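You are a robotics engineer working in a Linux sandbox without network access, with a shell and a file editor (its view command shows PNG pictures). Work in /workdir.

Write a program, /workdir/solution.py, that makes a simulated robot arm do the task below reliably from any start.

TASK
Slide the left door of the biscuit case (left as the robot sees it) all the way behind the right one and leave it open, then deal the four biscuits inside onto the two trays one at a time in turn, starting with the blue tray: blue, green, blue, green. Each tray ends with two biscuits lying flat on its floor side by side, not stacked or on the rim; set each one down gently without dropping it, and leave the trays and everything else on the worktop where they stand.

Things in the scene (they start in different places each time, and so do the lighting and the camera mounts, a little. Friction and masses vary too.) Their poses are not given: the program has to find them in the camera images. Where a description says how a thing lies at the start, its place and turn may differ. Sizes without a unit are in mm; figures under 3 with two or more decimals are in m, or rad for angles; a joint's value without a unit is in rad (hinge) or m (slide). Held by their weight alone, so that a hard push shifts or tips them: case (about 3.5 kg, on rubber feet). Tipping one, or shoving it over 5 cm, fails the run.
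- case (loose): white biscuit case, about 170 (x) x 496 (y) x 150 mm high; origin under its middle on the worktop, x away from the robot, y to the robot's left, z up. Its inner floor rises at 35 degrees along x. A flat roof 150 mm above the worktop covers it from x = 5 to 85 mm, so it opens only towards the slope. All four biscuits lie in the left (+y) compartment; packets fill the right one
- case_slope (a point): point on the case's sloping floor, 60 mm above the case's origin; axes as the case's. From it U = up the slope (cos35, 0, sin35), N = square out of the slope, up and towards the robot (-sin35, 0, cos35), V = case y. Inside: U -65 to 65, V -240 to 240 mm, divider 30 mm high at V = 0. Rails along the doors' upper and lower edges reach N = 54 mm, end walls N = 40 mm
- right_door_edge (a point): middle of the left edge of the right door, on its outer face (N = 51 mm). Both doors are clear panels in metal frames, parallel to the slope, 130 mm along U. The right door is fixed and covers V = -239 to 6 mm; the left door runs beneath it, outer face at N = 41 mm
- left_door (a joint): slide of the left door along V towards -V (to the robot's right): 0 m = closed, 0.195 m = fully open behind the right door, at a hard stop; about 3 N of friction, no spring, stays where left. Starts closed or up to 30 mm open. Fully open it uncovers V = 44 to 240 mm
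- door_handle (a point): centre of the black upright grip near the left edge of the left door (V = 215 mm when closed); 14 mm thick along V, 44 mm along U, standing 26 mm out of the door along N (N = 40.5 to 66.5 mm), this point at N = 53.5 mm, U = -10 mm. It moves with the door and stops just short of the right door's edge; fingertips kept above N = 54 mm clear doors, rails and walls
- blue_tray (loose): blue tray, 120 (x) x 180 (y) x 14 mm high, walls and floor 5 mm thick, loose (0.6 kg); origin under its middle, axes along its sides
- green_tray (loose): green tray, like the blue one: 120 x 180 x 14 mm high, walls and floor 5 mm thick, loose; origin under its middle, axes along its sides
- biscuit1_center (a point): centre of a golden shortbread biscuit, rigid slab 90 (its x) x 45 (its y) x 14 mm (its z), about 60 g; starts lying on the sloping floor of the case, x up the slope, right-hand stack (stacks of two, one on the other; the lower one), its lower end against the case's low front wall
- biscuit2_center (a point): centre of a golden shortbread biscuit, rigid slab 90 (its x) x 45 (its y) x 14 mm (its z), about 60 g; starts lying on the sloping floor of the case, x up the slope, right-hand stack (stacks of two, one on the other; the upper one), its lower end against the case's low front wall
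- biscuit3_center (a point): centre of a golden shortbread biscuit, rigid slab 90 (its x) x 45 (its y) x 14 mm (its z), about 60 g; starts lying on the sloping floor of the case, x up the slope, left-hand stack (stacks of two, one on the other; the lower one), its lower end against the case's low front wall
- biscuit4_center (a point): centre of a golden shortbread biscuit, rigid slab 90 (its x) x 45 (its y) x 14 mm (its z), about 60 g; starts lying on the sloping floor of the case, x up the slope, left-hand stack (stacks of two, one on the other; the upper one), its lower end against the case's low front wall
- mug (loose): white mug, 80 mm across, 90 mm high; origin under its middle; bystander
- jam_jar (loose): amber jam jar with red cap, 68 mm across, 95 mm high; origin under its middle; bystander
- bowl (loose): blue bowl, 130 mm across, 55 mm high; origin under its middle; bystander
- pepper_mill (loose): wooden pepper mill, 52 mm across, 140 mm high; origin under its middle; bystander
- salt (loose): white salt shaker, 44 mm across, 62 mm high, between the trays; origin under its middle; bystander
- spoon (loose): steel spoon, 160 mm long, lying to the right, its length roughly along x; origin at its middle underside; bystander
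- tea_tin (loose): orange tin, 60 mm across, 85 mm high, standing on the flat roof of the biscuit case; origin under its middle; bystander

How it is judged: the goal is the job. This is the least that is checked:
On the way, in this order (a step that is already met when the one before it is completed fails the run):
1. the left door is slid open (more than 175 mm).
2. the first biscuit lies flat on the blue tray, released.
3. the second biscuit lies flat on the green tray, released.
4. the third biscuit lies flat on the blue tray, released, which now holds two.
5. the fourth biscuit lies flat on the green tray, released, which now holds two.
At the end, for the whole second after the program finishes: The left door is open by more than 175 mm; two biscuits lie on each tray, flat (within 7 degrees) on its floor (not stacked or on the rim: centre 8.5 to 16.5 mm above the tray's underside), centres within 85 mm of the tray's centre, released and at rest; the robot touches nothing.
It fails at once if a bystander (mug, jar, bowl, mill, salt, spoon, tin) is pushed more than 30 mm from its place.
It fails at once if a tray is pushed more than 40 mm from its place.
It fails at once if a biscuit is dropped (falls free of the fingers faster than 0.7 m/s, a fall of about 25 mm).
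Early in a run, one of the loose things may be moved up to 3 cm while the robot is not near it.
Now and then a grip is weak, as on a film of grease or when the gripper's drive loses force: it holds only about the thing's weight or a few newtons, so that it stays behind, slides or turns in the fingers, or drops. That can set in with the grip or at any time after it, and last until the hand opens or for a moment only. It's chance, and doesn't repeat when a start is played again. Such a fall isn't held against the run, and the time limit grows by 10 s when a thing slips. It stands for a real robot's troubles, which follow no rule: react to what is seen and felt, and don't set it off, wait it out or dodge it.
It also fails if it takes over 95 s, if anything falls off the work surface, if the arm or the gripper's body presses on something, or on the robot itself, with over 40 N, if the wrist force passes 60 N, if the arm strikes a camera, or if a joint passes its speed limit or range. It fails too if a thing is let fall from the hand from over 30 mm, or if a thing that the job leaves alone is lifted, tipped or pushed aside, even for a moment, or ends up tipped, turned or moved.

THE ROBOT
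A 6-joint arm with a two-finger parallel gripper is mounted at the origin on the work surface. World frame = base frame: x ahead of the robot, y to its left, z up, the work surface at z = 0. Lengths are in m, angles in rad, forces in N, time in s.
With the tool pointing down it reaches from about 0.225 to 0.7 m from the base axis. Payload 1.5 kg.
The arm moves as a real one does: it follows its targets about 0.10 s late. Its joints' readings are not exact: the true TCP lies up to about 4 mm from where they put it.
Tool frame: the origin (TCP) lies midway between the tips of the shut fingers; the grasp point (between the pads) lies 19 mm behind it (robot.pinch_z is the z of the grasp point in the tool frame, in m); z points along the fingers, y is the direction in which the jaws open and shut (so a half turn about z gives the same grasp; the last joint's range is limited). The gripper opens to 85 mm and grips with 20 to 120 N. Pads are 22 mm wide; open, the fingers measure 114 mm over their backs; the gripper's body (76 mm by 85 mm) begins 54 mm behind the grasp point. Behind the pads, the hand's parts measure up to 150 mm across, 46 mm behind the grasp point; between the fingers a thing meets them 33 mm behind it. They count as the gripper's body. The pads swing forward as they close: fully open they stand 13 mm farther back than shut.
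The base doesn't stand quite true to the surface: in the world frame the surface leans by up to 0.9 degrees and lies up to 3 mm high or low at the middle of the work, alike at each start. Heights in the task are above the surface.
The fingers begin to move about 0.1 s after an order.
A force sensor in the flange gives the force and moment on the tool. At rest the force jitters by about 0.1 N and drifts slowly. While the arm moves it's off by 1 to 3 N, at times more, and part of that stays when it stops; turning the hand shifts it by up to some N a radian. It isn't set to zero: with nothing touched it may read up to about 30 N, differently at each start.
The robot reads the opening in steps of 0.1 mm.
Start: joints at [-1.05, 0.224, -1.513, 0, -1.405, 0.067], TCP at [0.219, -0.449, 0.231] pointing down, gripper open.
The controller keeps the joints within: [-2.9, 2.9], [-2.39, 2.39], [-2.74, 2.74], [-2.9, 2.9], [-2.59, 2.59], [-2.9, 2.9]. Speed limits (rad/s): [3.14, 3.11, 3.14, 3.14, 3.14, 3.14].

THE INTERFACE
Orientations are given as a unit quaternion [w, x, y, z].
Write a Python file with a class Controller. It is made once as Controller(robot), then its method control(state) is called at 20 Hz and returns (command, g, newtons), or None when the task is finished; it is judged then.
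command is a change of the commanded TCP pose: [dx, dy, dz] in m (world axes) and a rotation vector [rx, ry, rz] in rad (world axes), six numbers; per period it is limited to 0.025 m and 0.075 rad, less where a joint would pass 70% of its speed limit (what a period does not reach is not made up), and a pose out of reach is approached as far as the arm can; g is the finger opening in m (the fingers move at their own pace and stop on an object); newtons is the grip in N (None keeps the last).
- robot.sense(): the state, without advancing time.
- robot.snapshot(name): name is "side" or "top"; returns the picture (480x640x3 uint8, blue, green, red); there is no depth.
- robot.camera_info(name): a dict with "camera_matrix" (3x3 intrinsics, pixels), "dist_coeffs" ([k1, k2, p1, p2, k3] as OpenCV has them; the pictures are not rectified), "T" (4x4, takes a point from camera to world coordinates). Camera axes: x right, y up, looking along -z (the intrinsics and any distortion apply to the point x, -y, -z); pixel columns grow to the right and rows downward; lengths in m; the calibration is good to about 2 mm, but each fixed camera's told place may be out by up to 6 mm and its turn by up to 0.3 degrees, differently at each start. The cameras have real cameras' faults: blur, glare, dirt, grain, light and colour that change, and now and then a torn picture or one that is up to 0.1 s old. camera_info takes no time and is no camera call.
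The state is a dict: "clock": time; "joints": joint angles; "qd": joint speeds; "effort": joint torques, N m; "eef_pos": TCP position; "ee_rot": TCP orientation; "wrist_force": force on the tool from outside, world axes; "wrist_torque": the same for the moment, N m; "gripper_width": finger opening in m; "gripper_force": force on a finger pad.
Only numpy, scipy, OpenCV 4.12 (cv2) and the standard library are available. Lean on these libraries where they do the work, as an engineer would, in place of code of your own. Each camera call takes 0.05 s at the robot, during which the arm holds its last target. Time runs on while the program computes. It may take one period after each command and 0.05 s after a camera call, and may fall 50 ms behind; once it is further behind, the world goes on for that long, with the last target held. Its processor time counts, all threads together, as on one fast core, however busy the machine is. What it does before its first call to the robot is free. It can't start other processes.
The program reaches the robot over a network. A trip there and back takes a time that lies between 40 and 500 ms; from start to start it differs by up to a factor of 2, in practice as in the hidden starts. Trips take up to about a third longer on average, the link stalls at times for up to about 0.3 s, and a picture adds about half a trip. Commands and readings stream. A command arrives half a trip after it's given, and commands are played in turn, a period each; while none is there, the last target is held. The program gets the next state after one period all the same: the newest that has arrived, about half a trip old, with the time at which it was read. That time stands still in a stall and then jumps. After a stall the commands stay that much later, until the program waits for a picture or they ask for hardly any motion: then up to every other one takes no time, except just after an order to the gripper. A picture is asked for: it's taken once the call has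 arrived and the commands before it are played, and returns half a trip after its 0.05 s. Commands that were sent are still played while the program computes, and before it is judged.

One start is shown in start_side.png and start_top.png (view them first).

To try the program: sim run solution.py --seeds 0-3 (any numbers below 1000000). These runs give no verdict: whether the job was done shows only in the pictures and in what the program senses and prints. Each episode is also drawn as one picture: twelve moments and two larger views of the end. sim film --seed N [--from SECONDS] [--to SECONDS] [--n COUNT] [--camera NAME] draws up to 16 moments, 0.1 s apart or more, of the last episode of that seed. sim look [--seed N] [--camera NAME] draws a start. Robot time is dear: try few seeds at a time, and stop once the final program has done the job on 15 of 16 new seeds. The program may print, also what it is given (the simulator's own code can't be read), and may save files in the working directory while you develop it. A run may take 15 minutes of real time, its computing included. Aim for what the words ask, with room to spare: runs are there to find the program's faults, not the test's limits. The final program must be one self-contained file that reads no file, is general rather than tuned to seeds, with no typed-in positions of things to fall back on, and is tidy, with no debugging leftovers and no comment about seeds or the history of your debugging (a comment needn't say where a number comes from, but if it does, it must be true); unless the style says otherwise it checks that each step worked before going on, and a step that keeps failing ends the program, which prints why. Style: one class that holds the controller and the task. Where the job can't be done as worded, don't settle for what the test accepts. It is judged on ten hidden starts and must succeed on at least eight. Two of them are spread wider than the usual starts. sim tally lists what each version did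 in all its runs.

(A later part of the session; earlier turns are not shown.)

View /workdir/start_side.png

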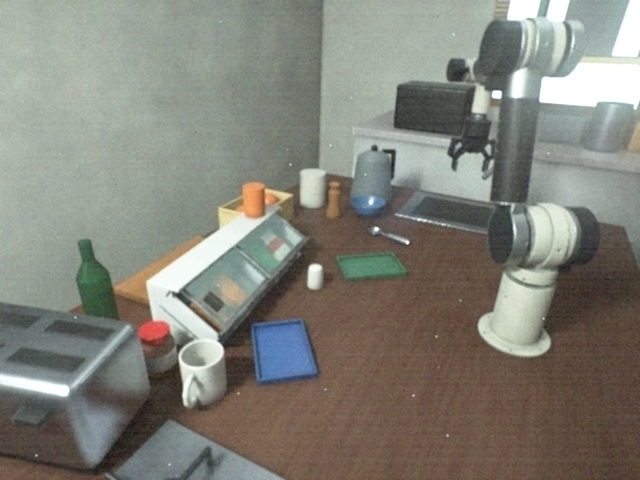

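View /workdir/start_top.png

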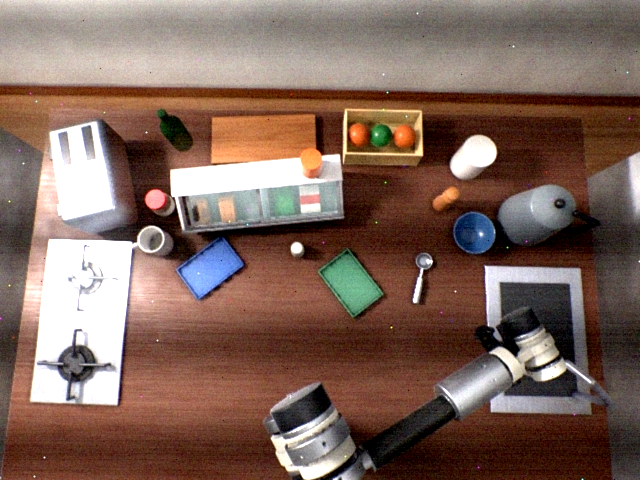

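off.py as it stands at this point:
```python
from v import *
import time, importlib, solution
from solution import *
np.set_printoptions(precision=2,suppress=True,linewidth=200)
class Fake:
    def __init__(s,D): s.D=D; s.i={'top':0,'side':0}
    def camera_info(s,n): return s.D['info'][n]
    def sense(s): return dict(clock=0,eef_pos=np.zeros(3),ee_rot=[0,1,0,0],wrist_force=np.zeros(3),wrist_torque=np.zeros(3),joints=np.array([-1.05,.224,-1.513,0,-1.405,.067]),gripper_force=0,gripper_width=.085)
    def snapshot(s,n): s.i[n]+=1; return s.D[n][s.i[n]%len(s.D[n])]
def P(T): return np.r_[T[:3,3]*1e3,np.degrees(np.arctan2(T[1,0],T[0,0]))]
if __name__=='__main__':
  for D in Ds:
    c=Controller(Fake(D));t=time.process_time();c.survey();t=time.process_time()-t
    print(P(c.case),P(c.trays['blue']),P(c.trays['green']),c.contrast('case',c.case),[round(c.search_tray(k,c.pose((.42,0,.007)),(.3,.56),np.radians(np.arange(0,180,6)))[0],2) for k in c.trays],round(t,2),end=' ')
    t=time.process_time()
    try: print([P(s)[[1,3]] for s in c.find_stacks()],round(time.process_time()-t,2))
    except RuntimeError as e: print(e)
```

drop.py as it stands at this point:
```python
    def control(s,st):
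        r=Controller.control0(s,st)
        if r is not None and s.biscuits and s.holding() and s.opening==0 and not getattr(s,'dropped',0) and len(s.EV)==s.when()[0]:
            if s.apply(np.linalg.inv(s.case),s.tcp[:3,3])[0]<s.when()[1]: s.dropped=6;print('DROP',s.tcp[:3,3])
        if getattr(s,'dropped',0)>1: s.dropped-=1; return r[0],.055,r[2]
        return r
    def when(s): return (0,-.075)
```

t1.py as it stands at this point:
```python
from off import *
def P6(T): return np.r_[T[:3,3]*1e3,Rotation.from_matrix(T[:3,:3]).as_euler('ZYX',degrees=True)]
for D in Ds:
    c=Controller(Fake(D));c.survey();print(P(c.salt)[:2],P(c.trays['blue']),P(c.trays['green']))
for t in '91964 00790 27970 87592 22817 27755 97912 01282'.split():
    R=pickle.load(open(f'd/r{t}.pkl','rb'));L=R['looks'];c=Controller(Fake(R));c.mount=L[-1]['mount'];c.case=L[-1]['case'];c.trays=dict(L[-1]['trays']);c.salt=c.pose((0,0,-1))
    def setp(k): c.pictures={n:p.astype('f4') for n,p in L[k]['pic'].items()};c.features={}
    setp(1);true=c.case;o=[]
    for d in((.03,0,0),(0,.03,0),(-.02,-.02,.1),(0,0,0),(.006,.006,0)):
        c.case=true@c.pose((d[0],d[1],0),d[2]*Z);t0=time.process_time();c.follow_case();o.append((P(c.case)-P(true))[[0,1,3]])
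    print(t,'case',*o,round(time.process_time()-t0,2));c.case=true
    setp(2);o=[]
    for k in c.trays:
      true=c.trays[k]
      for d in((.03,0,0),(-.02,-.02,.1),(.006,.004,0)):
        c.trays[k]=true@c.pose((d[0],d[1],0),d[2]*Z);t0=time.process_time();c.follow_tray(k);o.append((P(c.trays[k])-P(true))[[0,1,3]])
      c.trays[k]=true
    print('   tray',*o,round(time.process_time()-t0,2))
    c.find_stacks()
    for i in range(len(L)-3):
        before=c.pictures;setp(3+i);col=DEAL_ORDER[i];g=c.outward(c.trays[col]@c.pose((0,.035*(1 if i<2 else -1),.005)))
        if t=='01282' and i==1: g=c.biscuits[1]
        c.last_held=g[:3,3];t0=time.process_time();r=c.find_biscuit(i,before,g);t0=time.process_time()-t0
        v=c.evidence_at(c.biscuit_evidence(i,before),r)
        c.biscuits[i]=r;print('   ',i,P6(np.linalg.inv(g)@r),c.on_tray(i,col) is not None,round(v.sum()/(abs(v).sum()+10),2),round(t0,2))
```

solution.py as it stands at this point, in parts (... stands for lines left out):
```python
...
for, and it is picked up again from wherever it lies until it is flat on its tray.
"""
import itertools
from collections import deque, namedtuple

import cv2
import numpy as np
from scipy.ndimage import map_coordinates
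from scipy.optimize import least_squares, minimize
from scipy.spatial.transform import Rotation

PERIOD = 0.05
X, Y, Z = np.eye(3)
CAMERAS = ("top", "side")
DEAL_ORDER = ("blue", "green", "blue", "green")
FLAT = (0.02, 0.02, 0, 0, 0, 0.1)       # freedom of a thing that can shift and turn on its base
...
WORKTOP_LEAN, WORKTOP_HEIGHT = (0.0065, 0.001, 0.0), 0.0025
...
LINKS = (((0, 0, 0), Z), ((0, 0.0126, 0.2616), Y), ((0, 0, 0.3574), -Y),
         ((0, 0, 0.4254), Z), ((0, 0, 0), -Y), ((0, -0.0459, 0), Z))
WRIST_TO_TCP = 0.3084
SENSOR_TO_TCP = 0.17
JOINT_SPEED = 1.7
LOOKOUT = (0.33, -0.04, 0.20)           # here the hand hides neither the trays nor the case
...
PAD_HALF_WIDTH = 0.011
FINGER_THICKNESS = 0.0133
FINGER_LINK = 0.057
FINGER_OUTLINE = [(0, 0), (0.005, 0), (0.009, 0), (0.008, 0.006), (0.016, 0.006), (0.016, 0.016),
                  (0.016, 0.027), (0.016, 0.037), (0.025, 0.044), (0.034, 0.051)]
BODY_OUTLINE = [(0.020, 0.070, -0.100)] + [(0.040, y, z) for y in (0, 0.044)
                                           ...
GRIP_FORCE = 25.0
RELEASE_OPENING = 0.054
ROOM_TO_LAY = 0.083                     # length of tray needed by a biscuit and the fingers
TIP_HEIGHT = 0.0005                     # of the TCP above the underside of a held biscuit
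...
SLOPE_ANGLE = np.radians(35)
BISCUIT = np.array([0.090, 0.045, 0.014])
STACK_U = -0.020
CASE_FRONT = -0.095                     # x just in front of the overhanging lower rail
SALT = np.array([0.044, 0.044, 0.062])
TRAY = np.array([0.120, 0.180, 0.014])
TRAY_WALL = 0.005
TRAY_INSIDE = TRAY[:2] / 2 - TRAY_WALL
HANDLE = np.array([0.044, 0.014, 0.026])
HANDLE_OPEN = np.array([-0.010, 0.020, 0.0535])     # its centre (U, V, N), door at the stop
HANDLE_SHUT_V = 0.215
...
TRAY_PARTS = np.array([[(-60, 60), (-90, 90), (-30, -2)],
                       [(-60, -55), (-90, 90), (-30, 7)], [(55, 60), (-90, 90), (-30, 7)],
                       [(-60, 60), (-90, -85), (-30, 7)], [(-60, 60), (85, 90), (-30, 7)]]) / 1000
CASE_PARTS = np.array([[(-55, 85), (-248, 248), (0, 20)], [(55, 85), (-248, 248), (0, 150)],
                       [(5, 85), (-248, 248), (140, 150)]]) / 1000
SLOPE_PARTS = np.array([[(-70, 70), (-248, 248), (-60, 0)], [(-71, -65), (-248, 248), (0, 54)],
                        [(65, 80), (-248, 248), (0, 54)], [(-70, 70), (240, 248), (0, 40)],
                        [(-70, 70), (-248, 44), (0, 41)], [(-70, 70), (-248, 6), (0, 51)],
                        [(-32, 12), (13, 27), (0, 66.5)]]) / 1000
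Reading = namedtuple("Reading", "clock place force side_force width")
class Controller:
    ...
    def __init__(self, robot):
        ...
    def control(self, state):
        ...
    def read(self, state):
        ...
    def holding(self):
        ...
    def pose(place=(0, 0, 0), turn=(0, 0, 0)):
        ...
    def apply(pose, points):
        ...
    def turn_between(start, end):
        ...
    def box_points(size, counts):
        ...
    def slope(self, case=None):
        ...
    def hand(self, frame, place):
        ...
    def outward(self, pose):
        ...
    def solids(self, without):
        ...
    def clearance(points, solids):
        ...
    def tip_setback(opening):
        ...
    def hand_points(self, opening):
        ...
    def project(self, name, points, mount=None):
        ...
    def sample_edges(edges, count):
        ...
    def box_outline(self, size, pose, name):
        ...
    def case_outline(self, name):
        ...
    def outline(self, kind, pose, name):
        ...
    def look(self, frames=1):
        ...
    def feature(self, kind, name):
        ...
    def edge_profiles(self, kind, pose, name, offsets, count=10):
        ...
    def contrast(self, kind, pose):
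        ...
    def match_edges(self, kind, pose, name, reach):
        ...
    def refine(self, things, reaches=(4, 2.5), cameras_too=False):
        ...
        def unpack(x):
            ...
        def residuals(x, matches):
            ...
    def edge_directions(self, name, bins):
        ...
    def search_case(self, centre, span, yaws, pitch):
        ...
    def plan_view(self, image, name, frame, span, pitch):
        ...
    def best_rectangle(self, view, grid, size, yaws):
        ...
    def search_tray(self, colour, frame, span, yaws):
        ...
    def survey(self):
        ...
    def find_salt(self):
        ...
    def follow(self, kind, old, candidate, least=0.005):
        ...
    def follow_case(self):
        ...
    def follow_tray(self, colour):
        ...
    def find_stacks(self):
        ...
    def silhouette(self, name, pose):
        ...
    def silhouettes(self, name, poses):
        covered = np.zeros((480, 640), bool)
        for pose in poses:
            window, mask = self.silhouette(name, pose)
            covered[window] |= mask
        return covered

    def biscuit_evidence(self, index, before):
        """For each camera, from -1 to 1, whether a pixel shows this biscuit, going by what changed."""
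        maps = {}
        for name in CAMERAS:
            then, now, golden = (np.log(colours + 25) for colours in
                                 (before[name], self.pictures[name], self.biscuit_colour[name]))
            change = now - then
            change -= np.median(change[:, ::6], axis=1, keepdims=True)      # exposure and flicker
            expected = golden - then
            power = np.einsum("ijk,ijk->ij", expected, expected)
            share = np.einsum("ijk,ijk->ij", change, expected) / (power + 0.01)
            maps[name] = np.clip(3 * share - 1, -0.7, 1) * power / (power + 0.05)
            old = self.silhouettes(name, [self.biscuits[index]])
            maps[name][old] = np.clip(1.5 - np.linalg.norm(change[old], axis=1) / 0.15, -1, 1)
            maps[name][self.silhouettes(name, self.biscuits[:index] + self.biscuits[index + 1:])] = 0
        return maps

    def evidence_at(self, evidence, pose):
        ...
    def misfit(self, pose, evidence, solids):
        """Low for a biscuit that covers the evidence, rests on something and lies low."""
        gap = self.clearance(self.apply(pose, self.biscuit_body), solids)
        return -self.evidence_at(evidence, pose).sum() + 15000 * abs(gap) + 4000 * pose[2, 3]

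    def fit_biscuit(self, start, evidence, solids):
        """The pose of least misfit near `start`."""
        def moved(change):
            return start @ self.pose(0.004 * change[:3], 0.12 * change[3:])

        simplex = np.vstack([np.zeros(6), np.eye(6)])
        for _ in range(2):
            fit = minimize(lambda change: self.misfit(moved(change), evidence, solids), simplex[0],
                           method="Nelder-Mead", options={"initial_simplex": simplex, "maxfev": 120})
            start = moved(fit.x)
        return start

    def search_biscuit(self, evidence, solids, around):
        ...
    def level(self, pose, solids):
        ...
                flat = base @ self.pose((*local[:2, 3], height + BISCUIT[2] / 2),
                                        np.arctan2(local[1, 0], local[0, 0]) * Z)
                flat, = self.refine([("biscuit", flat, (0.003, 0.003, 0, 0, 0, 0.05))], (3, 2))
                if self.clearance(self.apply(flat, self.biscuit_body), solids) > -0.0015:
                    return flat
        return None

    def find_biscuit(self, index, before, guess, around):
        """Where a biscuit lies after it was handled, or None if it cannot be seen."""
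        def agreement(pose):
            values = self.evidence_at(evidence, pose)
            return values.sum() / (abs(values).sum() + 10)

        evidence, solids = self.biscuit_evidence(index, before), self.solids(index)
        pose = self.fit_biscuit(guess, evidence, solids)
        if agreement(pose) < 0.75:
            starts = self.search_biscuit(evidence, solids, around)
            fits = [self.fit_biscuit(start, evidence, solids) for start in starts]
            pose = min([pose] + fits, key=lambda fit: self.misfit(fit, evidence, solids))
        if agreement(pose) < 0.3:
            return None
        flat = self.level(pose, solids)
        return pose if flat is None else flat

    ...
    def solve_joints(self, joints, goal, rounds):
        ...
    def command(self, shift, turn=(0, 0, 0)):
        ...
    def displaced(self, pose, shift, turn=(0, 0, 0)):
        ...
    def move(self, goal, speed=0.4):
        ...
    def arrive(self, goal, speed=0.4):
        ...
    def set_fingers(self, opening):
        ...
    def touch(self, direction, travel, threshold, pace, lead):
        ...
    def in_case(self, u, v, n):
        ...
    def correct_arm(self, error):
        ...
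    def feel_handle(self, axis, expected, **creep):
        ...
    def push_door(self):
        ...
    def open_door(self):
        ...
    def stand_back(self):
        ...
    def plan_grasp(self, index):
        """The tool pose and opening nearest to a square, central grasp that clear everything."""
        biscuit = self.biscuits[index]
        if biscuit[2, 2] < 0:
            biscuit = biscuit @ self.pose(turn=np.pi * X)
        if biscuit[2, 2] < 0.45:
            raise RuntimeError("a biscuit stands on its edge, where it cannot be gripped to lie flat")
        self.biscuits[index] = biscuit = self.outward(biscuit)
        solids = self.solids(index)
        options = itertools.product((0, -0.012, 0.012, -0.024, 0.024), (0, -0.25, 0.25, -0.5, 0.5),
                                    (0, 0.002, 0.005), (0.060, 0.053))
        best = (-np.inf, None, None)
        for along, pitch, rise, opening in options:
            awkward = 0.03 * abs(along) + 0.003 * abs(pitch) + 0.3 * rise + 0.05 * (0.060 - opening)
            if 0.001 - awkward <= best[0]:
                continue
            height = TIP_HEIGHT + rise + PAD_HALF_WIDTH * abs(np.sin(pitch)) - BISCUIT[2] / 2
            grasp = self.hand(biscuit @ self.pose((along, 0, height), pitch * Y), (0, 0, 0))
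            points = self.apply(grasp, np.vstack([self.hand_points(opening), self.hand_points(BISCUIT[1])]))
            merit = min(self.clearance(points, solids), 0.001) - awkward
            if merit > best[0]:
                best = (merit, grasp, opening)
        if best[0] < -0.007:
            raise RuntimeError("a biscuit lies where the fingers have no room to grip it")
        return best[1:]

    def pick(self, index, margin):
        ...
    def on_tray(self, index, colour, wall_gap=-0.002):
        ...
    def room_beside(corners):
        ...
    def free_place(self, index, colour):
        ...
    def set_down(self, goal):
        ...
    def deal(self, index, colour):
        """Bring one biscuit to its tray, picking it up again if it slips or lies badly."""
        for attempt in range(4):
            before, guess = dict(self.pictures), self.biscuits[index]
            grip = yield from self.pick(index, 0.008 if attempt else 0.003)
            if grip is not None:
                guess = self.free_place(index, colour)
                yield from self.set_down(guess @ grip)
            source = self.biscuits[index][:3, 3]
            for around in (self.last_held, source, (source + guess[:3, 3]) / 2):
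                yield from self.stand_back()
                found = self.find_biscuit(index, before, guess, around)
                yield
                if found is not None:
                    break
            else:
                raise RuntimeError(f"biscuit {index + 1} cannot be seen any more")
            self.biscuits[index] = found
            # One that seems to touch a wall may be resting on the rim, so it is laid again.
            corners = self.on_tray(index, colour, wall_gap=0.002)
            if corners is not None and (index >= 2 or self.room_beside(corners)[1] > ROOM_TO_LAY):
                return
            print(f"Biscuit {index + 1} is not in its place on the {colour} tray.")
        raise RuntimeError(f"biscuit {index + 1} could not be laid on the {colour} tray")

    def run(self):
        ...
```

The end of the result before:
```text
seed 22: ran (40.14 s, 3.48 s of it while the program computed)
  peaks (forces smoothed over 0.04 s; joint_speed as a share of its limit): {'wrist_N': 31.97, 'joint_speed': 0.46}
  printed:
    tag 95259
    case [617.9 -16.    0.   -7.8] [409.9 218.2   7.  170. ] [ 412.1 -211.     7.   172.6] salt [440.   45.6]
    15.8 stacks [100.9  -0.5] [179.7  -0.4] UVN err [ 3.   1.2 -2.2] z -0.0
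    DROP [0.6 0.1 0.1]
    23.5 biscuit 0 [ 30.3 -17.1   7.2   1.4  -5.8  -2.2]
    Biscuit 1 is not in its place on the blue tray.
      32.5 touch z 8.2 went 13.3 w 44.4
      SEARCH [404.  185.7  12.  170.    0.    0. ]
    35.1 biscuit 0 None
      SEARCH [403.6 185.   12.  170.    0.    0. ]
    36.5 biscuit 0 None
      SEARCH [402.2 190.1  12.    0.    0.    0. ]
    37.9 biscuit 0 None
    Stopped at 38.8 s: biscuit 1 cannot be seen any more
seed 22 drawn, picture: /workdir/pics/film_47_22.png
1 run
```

```bash
cd /workdir; cat > ev.py <<'E'
from off import *
import sys
def P6(T): return np.r_[T[:3,3]*1e3,Rotation.from_matrix(T[:3,:3]).as_euler('ZYX',degrees=True)]
def load(t,k):
    R=pickle.load(open(f'd/r{t}.pkl','rb'));e=[e for e in R['ev'] if isinstance(e,dict)][k];L=R['looks'][e['look']];c=Controller(Fake(R))
    c.mount=L['mount'];c.case=L['case'];c.trays=e['trays'];c.salt=e['salt'];c.biscuits=e['biscuits'];c.biscuit_colour=e['col']
    c.pictures={n:p.astype('f4') for n,p in L['pic'].items()};b={n:p.astype('f4') for n,p in e['before'].items()}
    return c,e,b
if __name__=='__main__':
  rows=[]
  for a in sys.argv[1:]:
    t,k=a.split(':');c,e,b=load(t,int(k));E=c.biscuit_evidence(e['i'],b);r=c.find_biscuit(e['i'],b,e['guess'],e['held']);print(None if r is None else P6(r));row=[]
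    for n in CAMERAS:
        u=c.project(n,(e['guess'] if r is None else r)[:3,3]).astype(int)
        for im in(b[n],c.pictures[n],np.dstack([E[n]*127+128]*3)):
            im=cv2.resize(im[u[1]-40:u[1]+40,u[0]-40:u[0]+40].astype('uint8'),None,fx=4,fy=4,interpolation=cv2.INTER_CUBIC)
            if r is not None:
                q=(c.project(n,c.apply(r,c.biscuit_corners))-u+40.5)*4;cv2.polylines(im,[cv2.convexHull(q.astype('i4'))],True,(0,0,255))
            row.append(im)
    rows.append(np.hstack(row))
  cv2.imwrite('o.png',np.vstack(rows))
E
python3 ev.py 95259:0 95259:1
```

View /workdir/o.png

```text
[430.61 161.03  19.24  -8.58  -5.79  -2.19]
None
```

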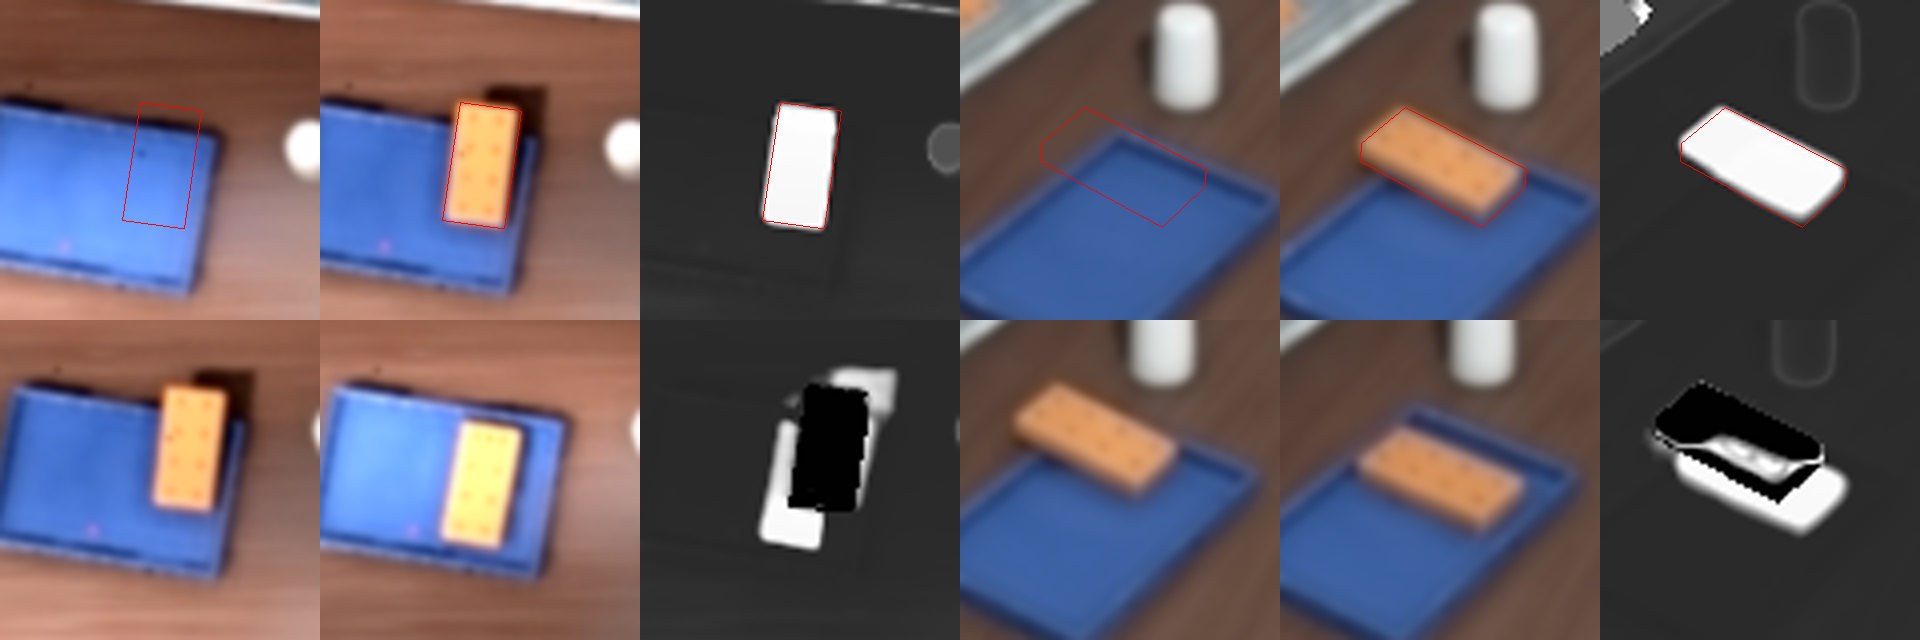

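```bash
cd /workdir; python3 - <<'E'
s=open('solution.py').read()
def rep(a,b):
    global s
    assert s.count(a)==1,a
    s=s.replace(a,b)
rep('''    def biscuit_evidence(self, index, before):
        """For each camera, from -1 to 1, whether a pixel shows this biscuit, going by what changed."""
''','''    def biscuit_evidence(self, index, before, home):
        """For each camera, from -1 to 1, whether a pixel shows this biscuit.

        It does where the picture has turned golden since `before`, when the biscuit lay at `home`.
        At `home` itself the biscuit is told from the case's grey floor by its warm colour.
        """
''')
rep('''            old = self.silhouettes(name, [self.biscuits[index]])
            maps[name][old] = np.clip(1.5 - np.linalg.norm(change[old], axis=1) / 0.15, -1, 1)
''','''            old = binary_dilation(self.silhouettes(name, [home]))
            warmth, full = now[old, 2] - now[old, 0], max(golden[2] - golden[0], 0.01)
            maps[name][old] = np.clip(4 * warmth / full - 2, -0.7, 1) * full ** 2 / (full ** 2 + 0.02)
''')
rep("import map_coordinates","import binary_dilation, map_coordinates")
rep("def find_biscuit(self, index, before, guess, around):","def find_biscuit(self, index, evidence, guess, around):")
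rep("evidence, solids = self.biscuit_evidence(index, before), self.solids(index)","solids = self.solids(index)")
rep('''        for attempt in range(4):
            before, guess = dict(self.pictures), self.biscuits[index]
''','''        before, home = dict(self.pictures), self.biscuits[index]
        for attempt in range(4):
            guess = self.biscuits[index]
''')
rep("self.find_biscuit(index, before, guess, around)","self.find_biscuit(index, self.biscuit_evidence(index, before, home), guess, around)")
open('solution.py','w').write(s)
s=open('dbg.py').read()
a=s.index("    def find_biscuit")
s=s[:a]+'''    def biscuit_evidence(s,i,before,home):
        s.EV.append(dict(i=i,home=home,before={n:p.round().astype('uint8') for n,p in before.items()},look=len(s.LOOKS)-1,biscuits=list(s.biscuits),held=s.last_held,col=dict(s.biscuit_colour),salt=s.salt,trays=dict(s.trays)))
        return super().biscuit_evidence(i,before,home)
    def find_biscuit(s,i,ev,guess,a):
        s.EV[-1]['guess']=guess
        r=super().find_biscuit(i,ev,guess,a)
        print('%.1f biscuit'%s.now.clock,i,None if r is None else P6(np.linalg.inv(guess)@r),'' if r is None else P6(np.linalg.inv(s.case)@r))
        return r
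'''
open('dbg.py','w').write(s)
s=open('ev.py').read()
rep("E=c.biscuit_evidence(e['i'],b);r=c.find_biscuit(e['i'],b,","E=c.biscuit_evidence(e['i'],b,e['home']);r=c.find_biscuit(e['i'],E,")
open('ev.py','w').write(s)
E
awk 'length>110' solution.py
cat > drop.py <<'E'
    def control(s,st):
        r=Controller.control0(s,st)
        s.done=getattr(s,'done',set());s.left=getattr(s,'left',0)
        if r is not None and s.biscuits and s.holding() and s.opening==0 and s.cur not in s.done and st['gripper_force']>15:
            w=PLAN[s.tag].get(s.cur)
            if w is not None and s.apply(np.linalg.inv(s.slope()),s.target[:3,3])[w[0]]*w[1]>w[2]*w[1]: s.left=7;s.done.add(s.cur);print('DROP')
        if s.left: s.left-=1; return r[0],.056,r[2]
        return r
    def deal(s,i,c):
        s.cur=i
        if i<=max(PLAN[s.tag]): yield from super().deal(i,c)
PLAN={'95259':{0:(2,1,.035),1:(1,-1,.12)},'01282':{0:(2,1,.06),1:(2,1,.095)},'97912':{0:(0,-1,-.03),1:(2,1,.017)},'12863':{0:(2,1,.08),1:(1,-1,.03)}}
E
sed 's/def control(s,st):/def control0(s,st):/' dbg.py > dbg0.py; cat solution.py dbg0.py drop.py > dev.py; sim run dev.py --seeds 22,9,11,24 | cut -c1-150
```

```text
seed 22: ran (26.17 s, 2.66 s of it while the program computed)
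  peaks (forces smoothed over 0.04 s; joint_speed as a share of its limit): {'wrist_N': 29.69, 'joint_speed': 0.46}
  printed:
    tag 95259
    case [617.9 -16.    0.   -7.8] [409.9 218.2   7.  170. ] [ 412.1 -211.     7.   172.6] salt [440.   45.6]
    15.6 stacks [101.4  -0.5] [180.5  -0.3] UVN err [ 3.   1.2 -2.2] z -0.0
    DROP
      SEARCH [652.  -3.   7. 100.   0.   0.]
    22.4 biscuit 0 None 
      SEARCH [696.5 -34.7   7.  150.    0.    0. ]
    23.8 biscuit 0 [  47.2 -106.6 -112.6  136.5  -26.7   23.3] [ 74.1  -5.6  -0.  141.6   0.   -0.2]
    Biscuit 1 is not in its place on the blue tray.
    Stopped at 24.8 s: a biscuit lies where the fingers have no room to grip it
seed 9: ran (71.84 s, 4.36 s of it while the program computed)
  peaks (forces smoothed over 0.04 s; joint_speed as a share of its limit): {'wrist_N': 30.95, 'joint_speed': 0.51}
  printed:
    tag 01282
    case [640.5   1.    0.    0.1] [ 351.9 -274.     7.   114.8] [404.9 275.8   7.   32.2] salt [446.4  -8.1]
    16.2 stacks [98.8  0. ] [185.6   0. ] UVN err [-2.8 -6.2  2. ] z -0.0
    DROP
      SEARCH [612.5  87.8  66.1   0.1 -35.    0. ]
    23.3 biscuit 0 [ 0.2 -0.9  0.   1.5  0.   0. ] [-28.2  97.8  65.9   1.8 -35.   -1. ]
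    Biscuit 1 is not in its place on the blue tray.
      35.6 touch z 6.6 went -0.1 w 44.2
    38.8 biscuit 0 [ 1.3  2.1  0.  -0.9  0.   0. ] [-319.2 -289.6   12.   -66.3    0.     0. ]
    DROP
      44.35 WEAK 8.9 [582.3 187.2 135.6]
      SEARCH [566.8 173.9  70.  160.    0.    0. ]
    47.2 biscuit 1 [  85.1 -209.    60.7  140.9   -6.2    2.2] [-71.  173.4  72.7 172.9  -6.2   2.2]
    Biscuit 2 is not in its place on the green tray.
      53.13 WEAK 0.9 [568.5 174.3  66.8]
      53.19 ok 30.9 [568.4 174.3  66.7]
      53.24 WEAK 6.9 [568.4 174.2  66.7]
      SEARCH [566.  173.6  70.  170.    0.    0. ]
    55.9 biscuit 1 [ 1.9  2.6 -0.6 -0.9 -2.1 -0.4] [-73.3 171.1  72.5 171.9  -8.3   1.9]
    Biscuit 2 is not in its place on the green tray.
      67.2 touch z 9.2 went 12.3 w 44.4
    70.2 biscuit 1 [-3.1 -4.   0.   1.1  0.   0. ] [-254.6  300.4   12.    33.2    0.     0. ]
    The door is open and two biscuits lie on each tray.
seed 11: ran (68.89 s, 3.32 s of it while the program computed)
  peaks (forces smoothed over 0.04 s; joint_speed as a share of its limit): {'wrist_N': 28.34, 'joint_speed': 0.47}
  printed:
    tag 97912
    case [642.1 -66.4   0.    0.3] [422.3 156.    7.  175.6] [ 427.8 -214.7    7.   107.5] salt [478.  -26.3]
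    15.8 stacks [99.8  0.3] [183.7   0.2] UVN err [ 0.7 -5.  -0.8] z -0.2
    DROP
      SEARCH [515.4  25.1   7.  130.    0.    0. ]
    23.2 biscuit 0 [ 96.9 -85.5  -5.  133.4   0.    0. ] [-132.1   94.8    7.   128.7    0.     0. ]
    Biscuit 1 is not in its place on the blue tray.
      GRASP [-24.    0.   -6.5  -0.    0.   -0. ] 0.06
      34.9 touch z 6.4 went 0.1 w 45.0
      SEARCH [422.7 113.3  12.    0.    0.    0. ]
    37.5 biscuit 0 [ 4.2 -4.   0.   4.   0.   0. ] [-217.8  183.6   12.    -0.7    0.     0. ]
    DROP
      42.83 WEAK 3.5 [616.7 117.   60.9]
    45.5 biscuit 1 [ 2.7 -4.3 -0.   1.1  0.   0. ] [-26.2 179.5  67.3   1.5 -35.   -0.9]
    Biscuit 2 is not in its place on the green tray.
      50.53 WEAK 11.8 [619.  112.8  62.5]
    53.1 biscuit 1 [ 0.4 -4.5  0.   2.5  0.   0. ] [-25.8 175.   67.6   4.6 -34.9  -2.6]
    Biscuit 2 is not in its place on the green tray.
      64.1 touch z 6.2 went 0.3 w 44.7
    67.3 biscuit 1 [ 2.   4.1  0.  -3.4  0.   0. ] [-244.7 -158.5   12.   -76.1    0.     0. ]
    The door is open and two biscuits lie on each tray.
seed 24: ran (58.39 s, 2.84 s of it while the program computed)
  peaks (forces smoothed over 0.04 s; joint_speed as a share of its limit): {'wrist_N': 26.05, 'joint_speed': 0.52}
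  printed:
    tag 12863
    case [579.4 -20.3   0.   -9.1] [446.3 190.3   7.  162.4] [ 366.7 -262.2    7.    19.4] salt [435.5   0.1]
    15.2 stacks [102.5  -0.8] [180.9   0.2] UVN err [ 4.7 -6.6 -3.3] z -0.0
    DROP
      SEARCH [514.5  86.3  70.  140.    0.    0. ]
    21.7 biscuit 0 [ -33.1    1.2   32.2 -179.8  -50.4    0.2] [-74.  104.1  73.1 179.6 -15.4  -0.1]
    Biscuit 1 is not in its place on the blue tray.
      31.6 touch z 7.8 went 13.7 w 44.2
    34.1 biscuit 0 [ 2.1 -3.1  0.  -0.5  0.   0. ] [-168.4  148.4   12.    -9.1    0.     0. ]
    DROP
      SEARCH [424.6 -74.3   7.  160.    0.    0. ]
    42.3 biscuit 1 [117.7 122.   -5.  144.4   0.    0. ] [-143.6  -77.6    7.   172.8    0.     0. ]
    Biscuit 2 is not in its place on the green tray.
      GRASP [-24.    0.   -1.2   0.  -28.6  -0. ] 0.06
      53.9 touch z 11.8 went -0.0 w 44.1
    56.8 biscuit 1 [ 0.6 -3.8  0.   1.2  0.   0. ] [-186.6 -244.    12.    29.6    0.     0. ]
    The door is open and two biscuits lie on each tray.
seed 9 drawn, picture: /workdir/pics/film_51_9.png
seed 11 drawn, picture: /workdir/pics/film_51_11.png
seed 22 drawn, picture: /workdir/pics/film_51_22.png
seed 24 drawn, picture: /workdir/pics/film_51_24.png
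4 run
```

```bash
cd /workdir; python3 ev.py 95259:0 01282:0 01282:2 97912:2 97912:3 12863:0
```

View /workdir/o.png

```text
None
[612.17  99.03  65.9    1.53 -34.99  -0.81]
[570.85 177.74  73.05 176.92  -3.22   1.64]
[615.28 113.49  67.46   1.61 -34.99  -0.76]
[615.43 108.86  67.55   5.03 -34.91  -2.72]
[521.7   92.13  73.17 165.62 -15.77  -2.98]
```

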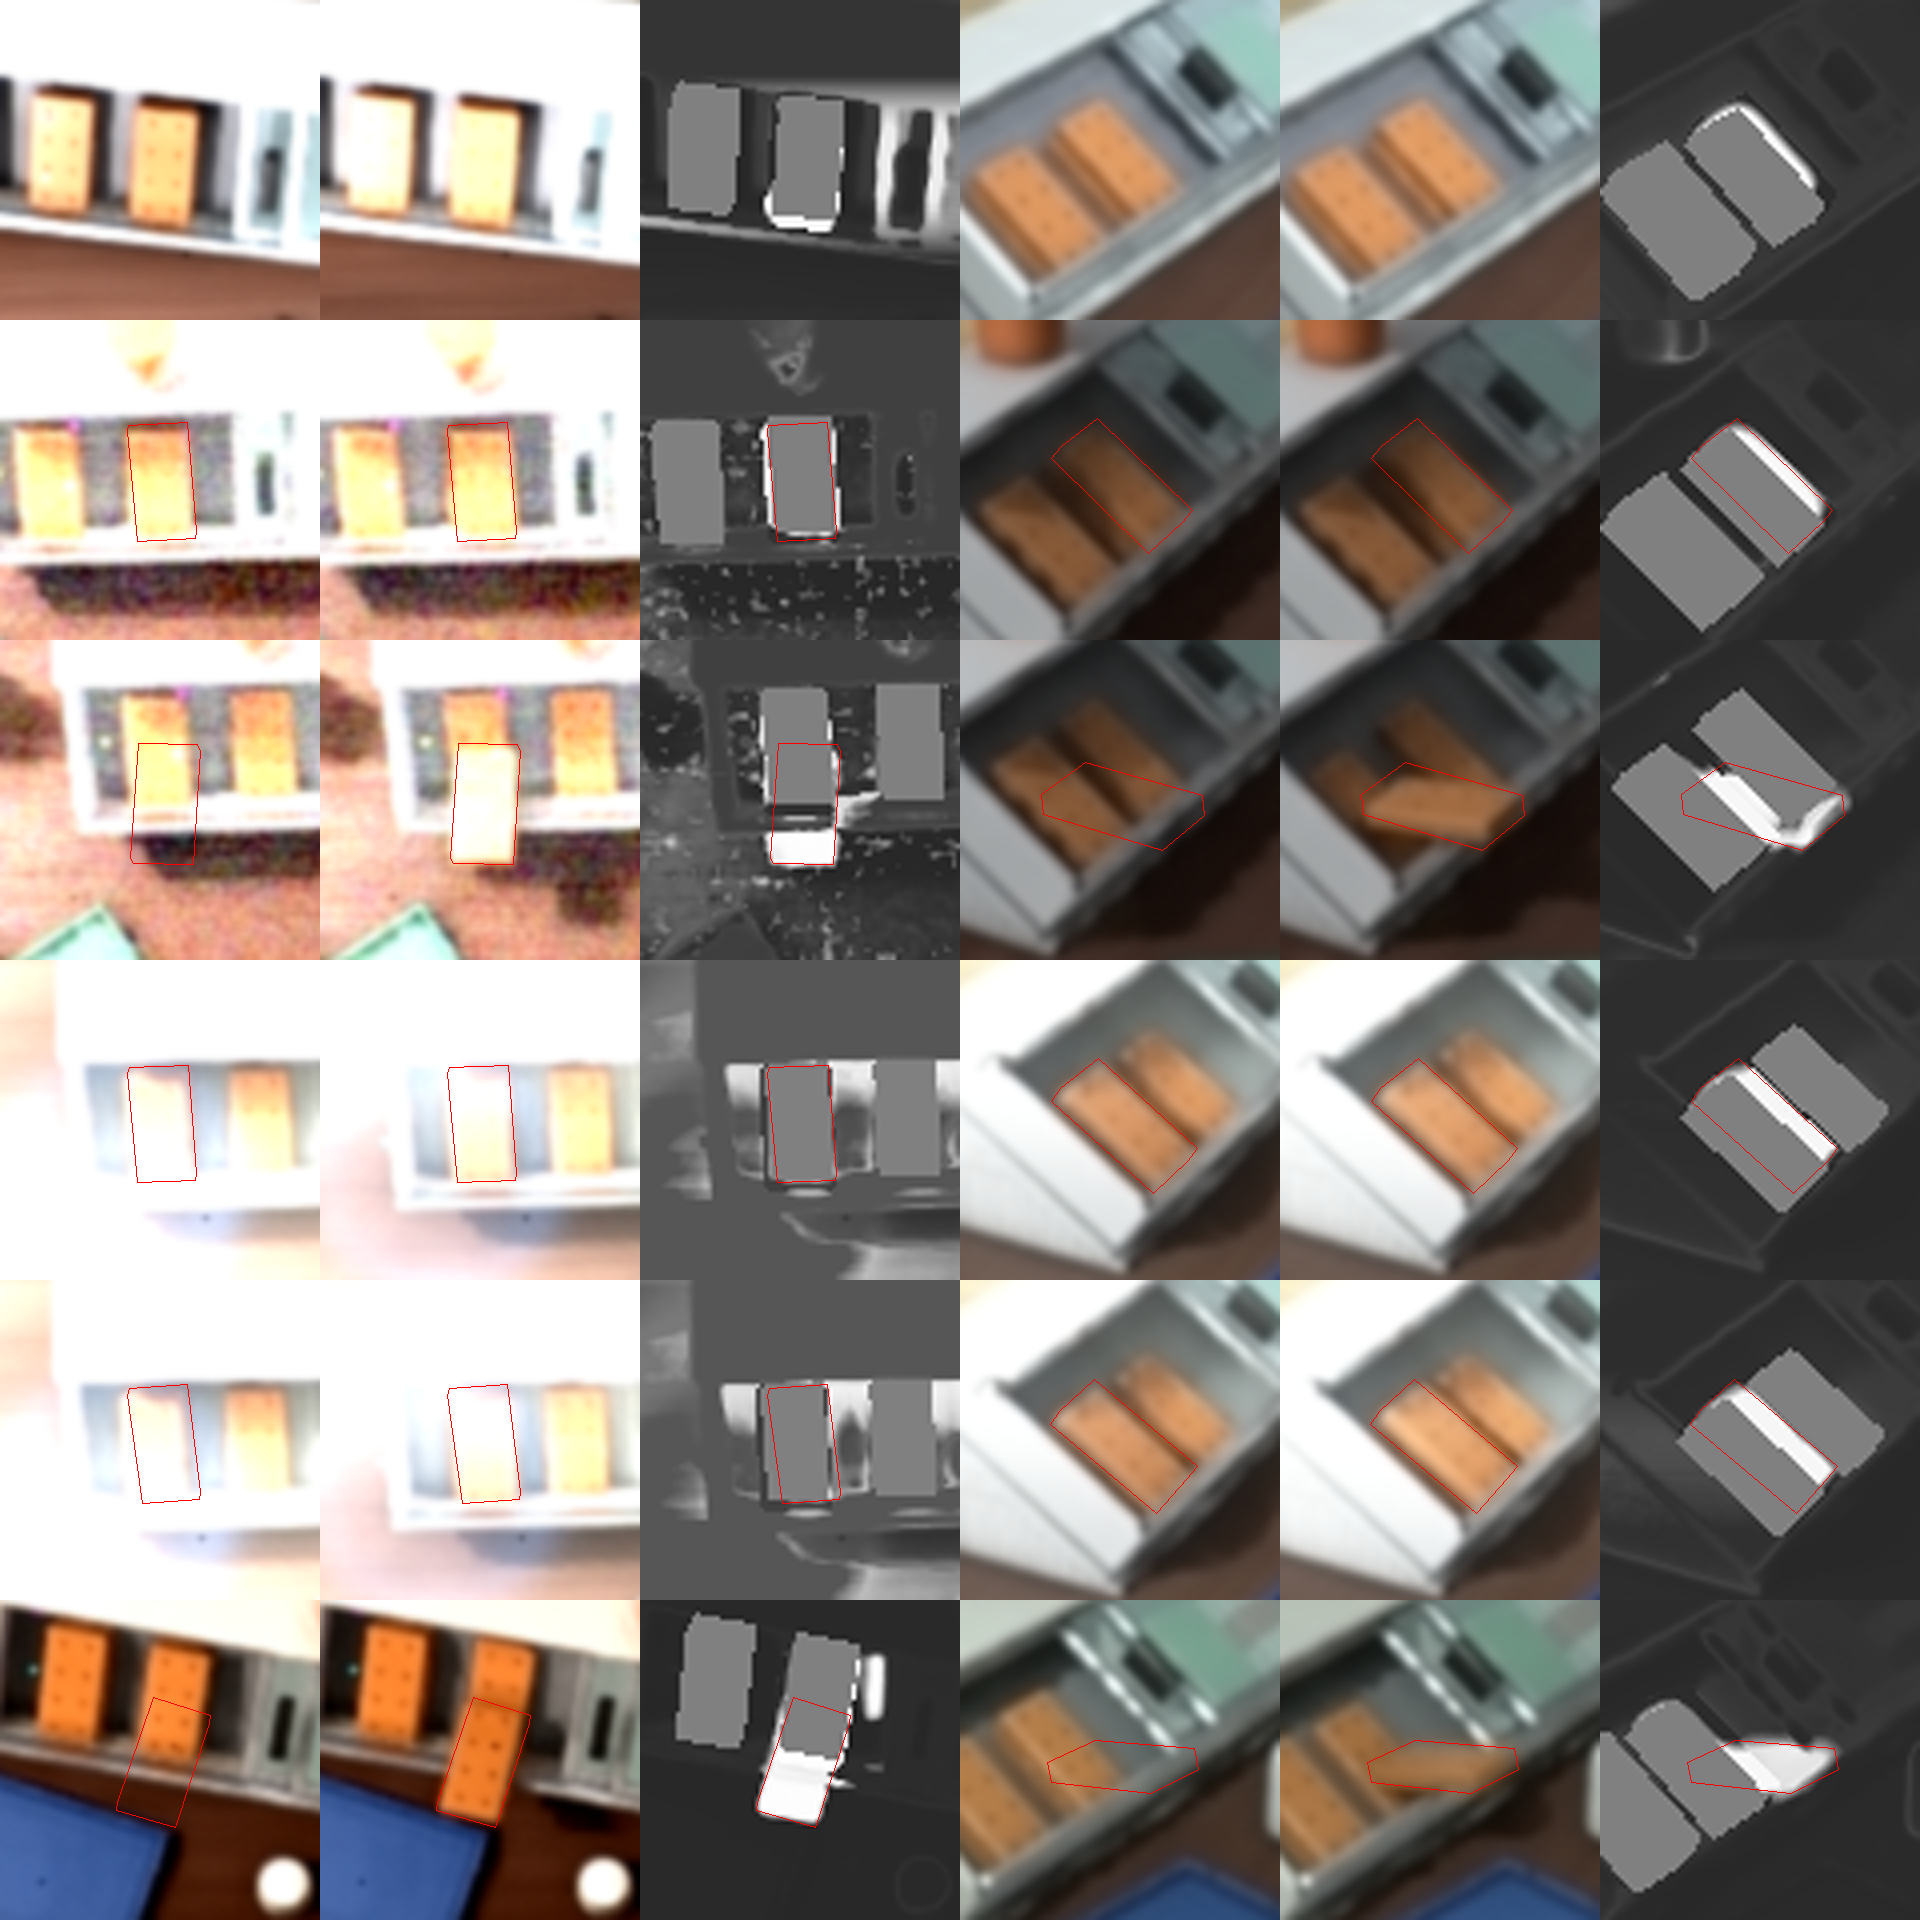

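```bash
cd /workdir; python3 - <<'E'
s=open('solution.py').read()
def rep(a,b):
    global s
    assert s.count(a)==1,a
    s=s.replace(a,b)
a=s.index("            maps[name] = np.clip(3 * share");b=s.index("            maps[name][self.silhouettes(name, self.biscuits[:index]")
s=s[:a]+'''            full = max(golden[2] - golden[0], 0.01)
            warmth = (now[..., 2] - now[..., 0]) / full
            maps[name] = np.clip(3 * share - 1, -0.7, np.clip(3 * warmth, 0, 1)) * power / (power + 0.05)
            old = binary_dilation(self.silhouettes(name, [home]))
            maps[name][old] = np.clip(4 * warmth[old] - 2, -0.7, 1) * full ** 2 / (full ** 2 + 0.02)
'''+s[b:]
rep('''covers the evidence, rests on something and lies low."""''','''covers the evidence and rests on something without sinking in."""''')
rep("15000 * abs(gap) + 4000 * pose[2, 3]","max(15000 * gap, -40000 * (gap + 0.001))")
rep('''        """The pose of least misfit near `start`."""
        def moved(change):
            return start @ self.pose(0.004 * change[:3], 0.12 * change[3:])
''','''        """The pose of least misfit near `start`; a pull downwards lets it settle."""
        def moved(change):
            return start @ self.pose(0.004 * change[:3], 0.12 * change[3:])

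        def cost(change):
            pose = moved(change)
            return self.misfit(pose, evidence, solids) + 4000 * pose[2, 3]
''')
rep('''            fit = minimize(lambda change: self.misfit(moved(change), evidence, solids), simplex[0],
                           method="Nelder-Mead", options={"initial_simplex": simplex, "maxfev": 120})''','''            fit = minimize(cost, simplex[0], method="Nelder-Mead",
                           options={"initial_simplex": simplex, "maxfev": 120})''')
rep("        if agreement(pose) < 0.3:\n","        if agreement(pose) < 0.25 or self.clearance(self.apply(pose, self.biscuit_body), solids) < -0.005:\n")
rep('''            self.biscuits[index] = found
''','''            stayed = abs(self.apply(self.outward(found) - home, self.biscuit_corners)).max() < 0.008
            self.biscuits[index] = home if stayed else found
''')
rep('''        options = itertools''','''        hollow = np.clip(self.clearance(self.apply(biscuit, [-BISCUIT[2] / 2 * Z]), solids), 0, 0.003)
        options = itertools''')
rep("TIP_HEIGHT + rise + PAD","TIP_HEIGHT - hollow + rise + PAD")
open('solution.py','w').write(s)
E
awk 'length>110' solution.py
cat > all.py <<'E'
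from ev import *
for t in '95259 01282 97912 12863'.split():
  R=pickle.load(open(f'd/r{t}.pkl','rb'))
  for k in range(len(R['ev'])):
    c,e,b=load(t,k);E=c.biscuit_evidence(e['i'],b,e['home']);t0=time.process_time();r=c.find_biscuit(e['i'],E,e['guess'],e['held'])
    if r is None: print(t,k,None);continue
    v=c.evidence_at(E,r);print(t,k,P6(np.linalg.inv(c.case)@r),round(v.sum()/(abs(v).sum()+10),2),round(v.sum()),'home',round(1e3*abs(c.apply(c.outward(r)-e['home'],c.biscuit_corners)).max(),1),round(time.process_time()-t0,2))
E
python3 all.py; sed -i 's/r=c.find_biscuit(i,before,g)/E=c.biscuit_evidence(i,before,c.biscuits[i]);r=c.find_biscuit(i,E,g,g[:3,3])/; s/c.biscuit_evidence(i,before),r/E,r/' t1.py; python3 t1.py | tail -n +11 | grep -v -E "case|tray"
```

```text
95259 0 [-27.12 101.31  66.65  -0.53 -35.     0.3 ] 0.45 52 home 1.3 0.91
95259 1 [-32.82 103.52  71.88  -0.13 -35.21  22.71] 0.55 80 home 13.7 1.01
01282 0 [-28.24  97.58  65.86   1.53 -34.99  -0.88] 0.61 77 home 2.2 0.93
01282 1 [-319.15 -289.51   12.    -66.02    0.      0.  ] 0.96 587 home 443.3 0.24
01282 2 [-70.08 175.19  72.9  174.17  -2.37   1.9 ] 0.6 218 home 56.1 0.94
01282 3 [-74.12 171.14  71.74 172.53  -9.33   2.65] 0.62 252 home 60.8 0.86
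01282 4 [-255.08  300.66   12.     34.21    0.      0.  ] 0.8 765 home 243.8 0.18
97912 0 [-131.06  100.53   15.59  128.26   -5.48   13.56] 0.75 323 home 134.3 1.0
97912 1 [-217.84  183.47   12.     -0.21    0.      0.  ] 0.6 377 home 202.2 1.08
97912 2 [-25.9  179.46  67.5    0.42 -35.    -0.24] 0.72 121 home 4.4 0.2
97912 3 [-25.84 176.73  67.54   7.79 -34.75  -4.46] 0.77 139 home 12.0 0.17
97912 4 [-244.92 -157.92   12.    -76.63    0.      0.  ] 0.92 453 home 404.0 0.18
12863 0 [-73.06 104.4   72.78 179.51 -15.15  -0.72] 0.93 416 home 56.1 0.89
12863 1 [-168.45  148.34   12.     -8.74    0.      0.  ] 0.92 870 home 144.6 0.19
12863 2 [-143.83  -77.22    7.    173.26    0.      0.  ] 0.63 475 home 244.5 1.01
12863 3 [-186.06 -243.5    12.     28.66    0.      0.  ] 0.85 594 home 416.7 0.21
Traceback (most recent call last):
  File "/workdir/t1.py", line 24, in <module>
    v=c.evidence_at(E,r)
  File "/workdir/solution.py", line 513, in evidence_at
    views = {name: self.silhouette(name, pose) for name in CAMERAS}
                   ~~~~~~~~~~~~~~~^^^^^^^^^^^^
  File "/workdir/solution.py", line 474, in silhouette
    corners = self.project(name, self.apply(pose, self.biscuit_corners)).clip(0, (639, 479))
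                                 ~~~~~~~~~~^^^^^^^^^^^^^^^^^^^^^^^^^^^^
  File "/workdir/solution.py", line 146, in apply
    return np.asarray(points) @ pose[:3, :3].T + pose[:3, 3]
                                ~~~~^^^^^^^^
TypeError: 'NoneType' object is not subscriptable
```

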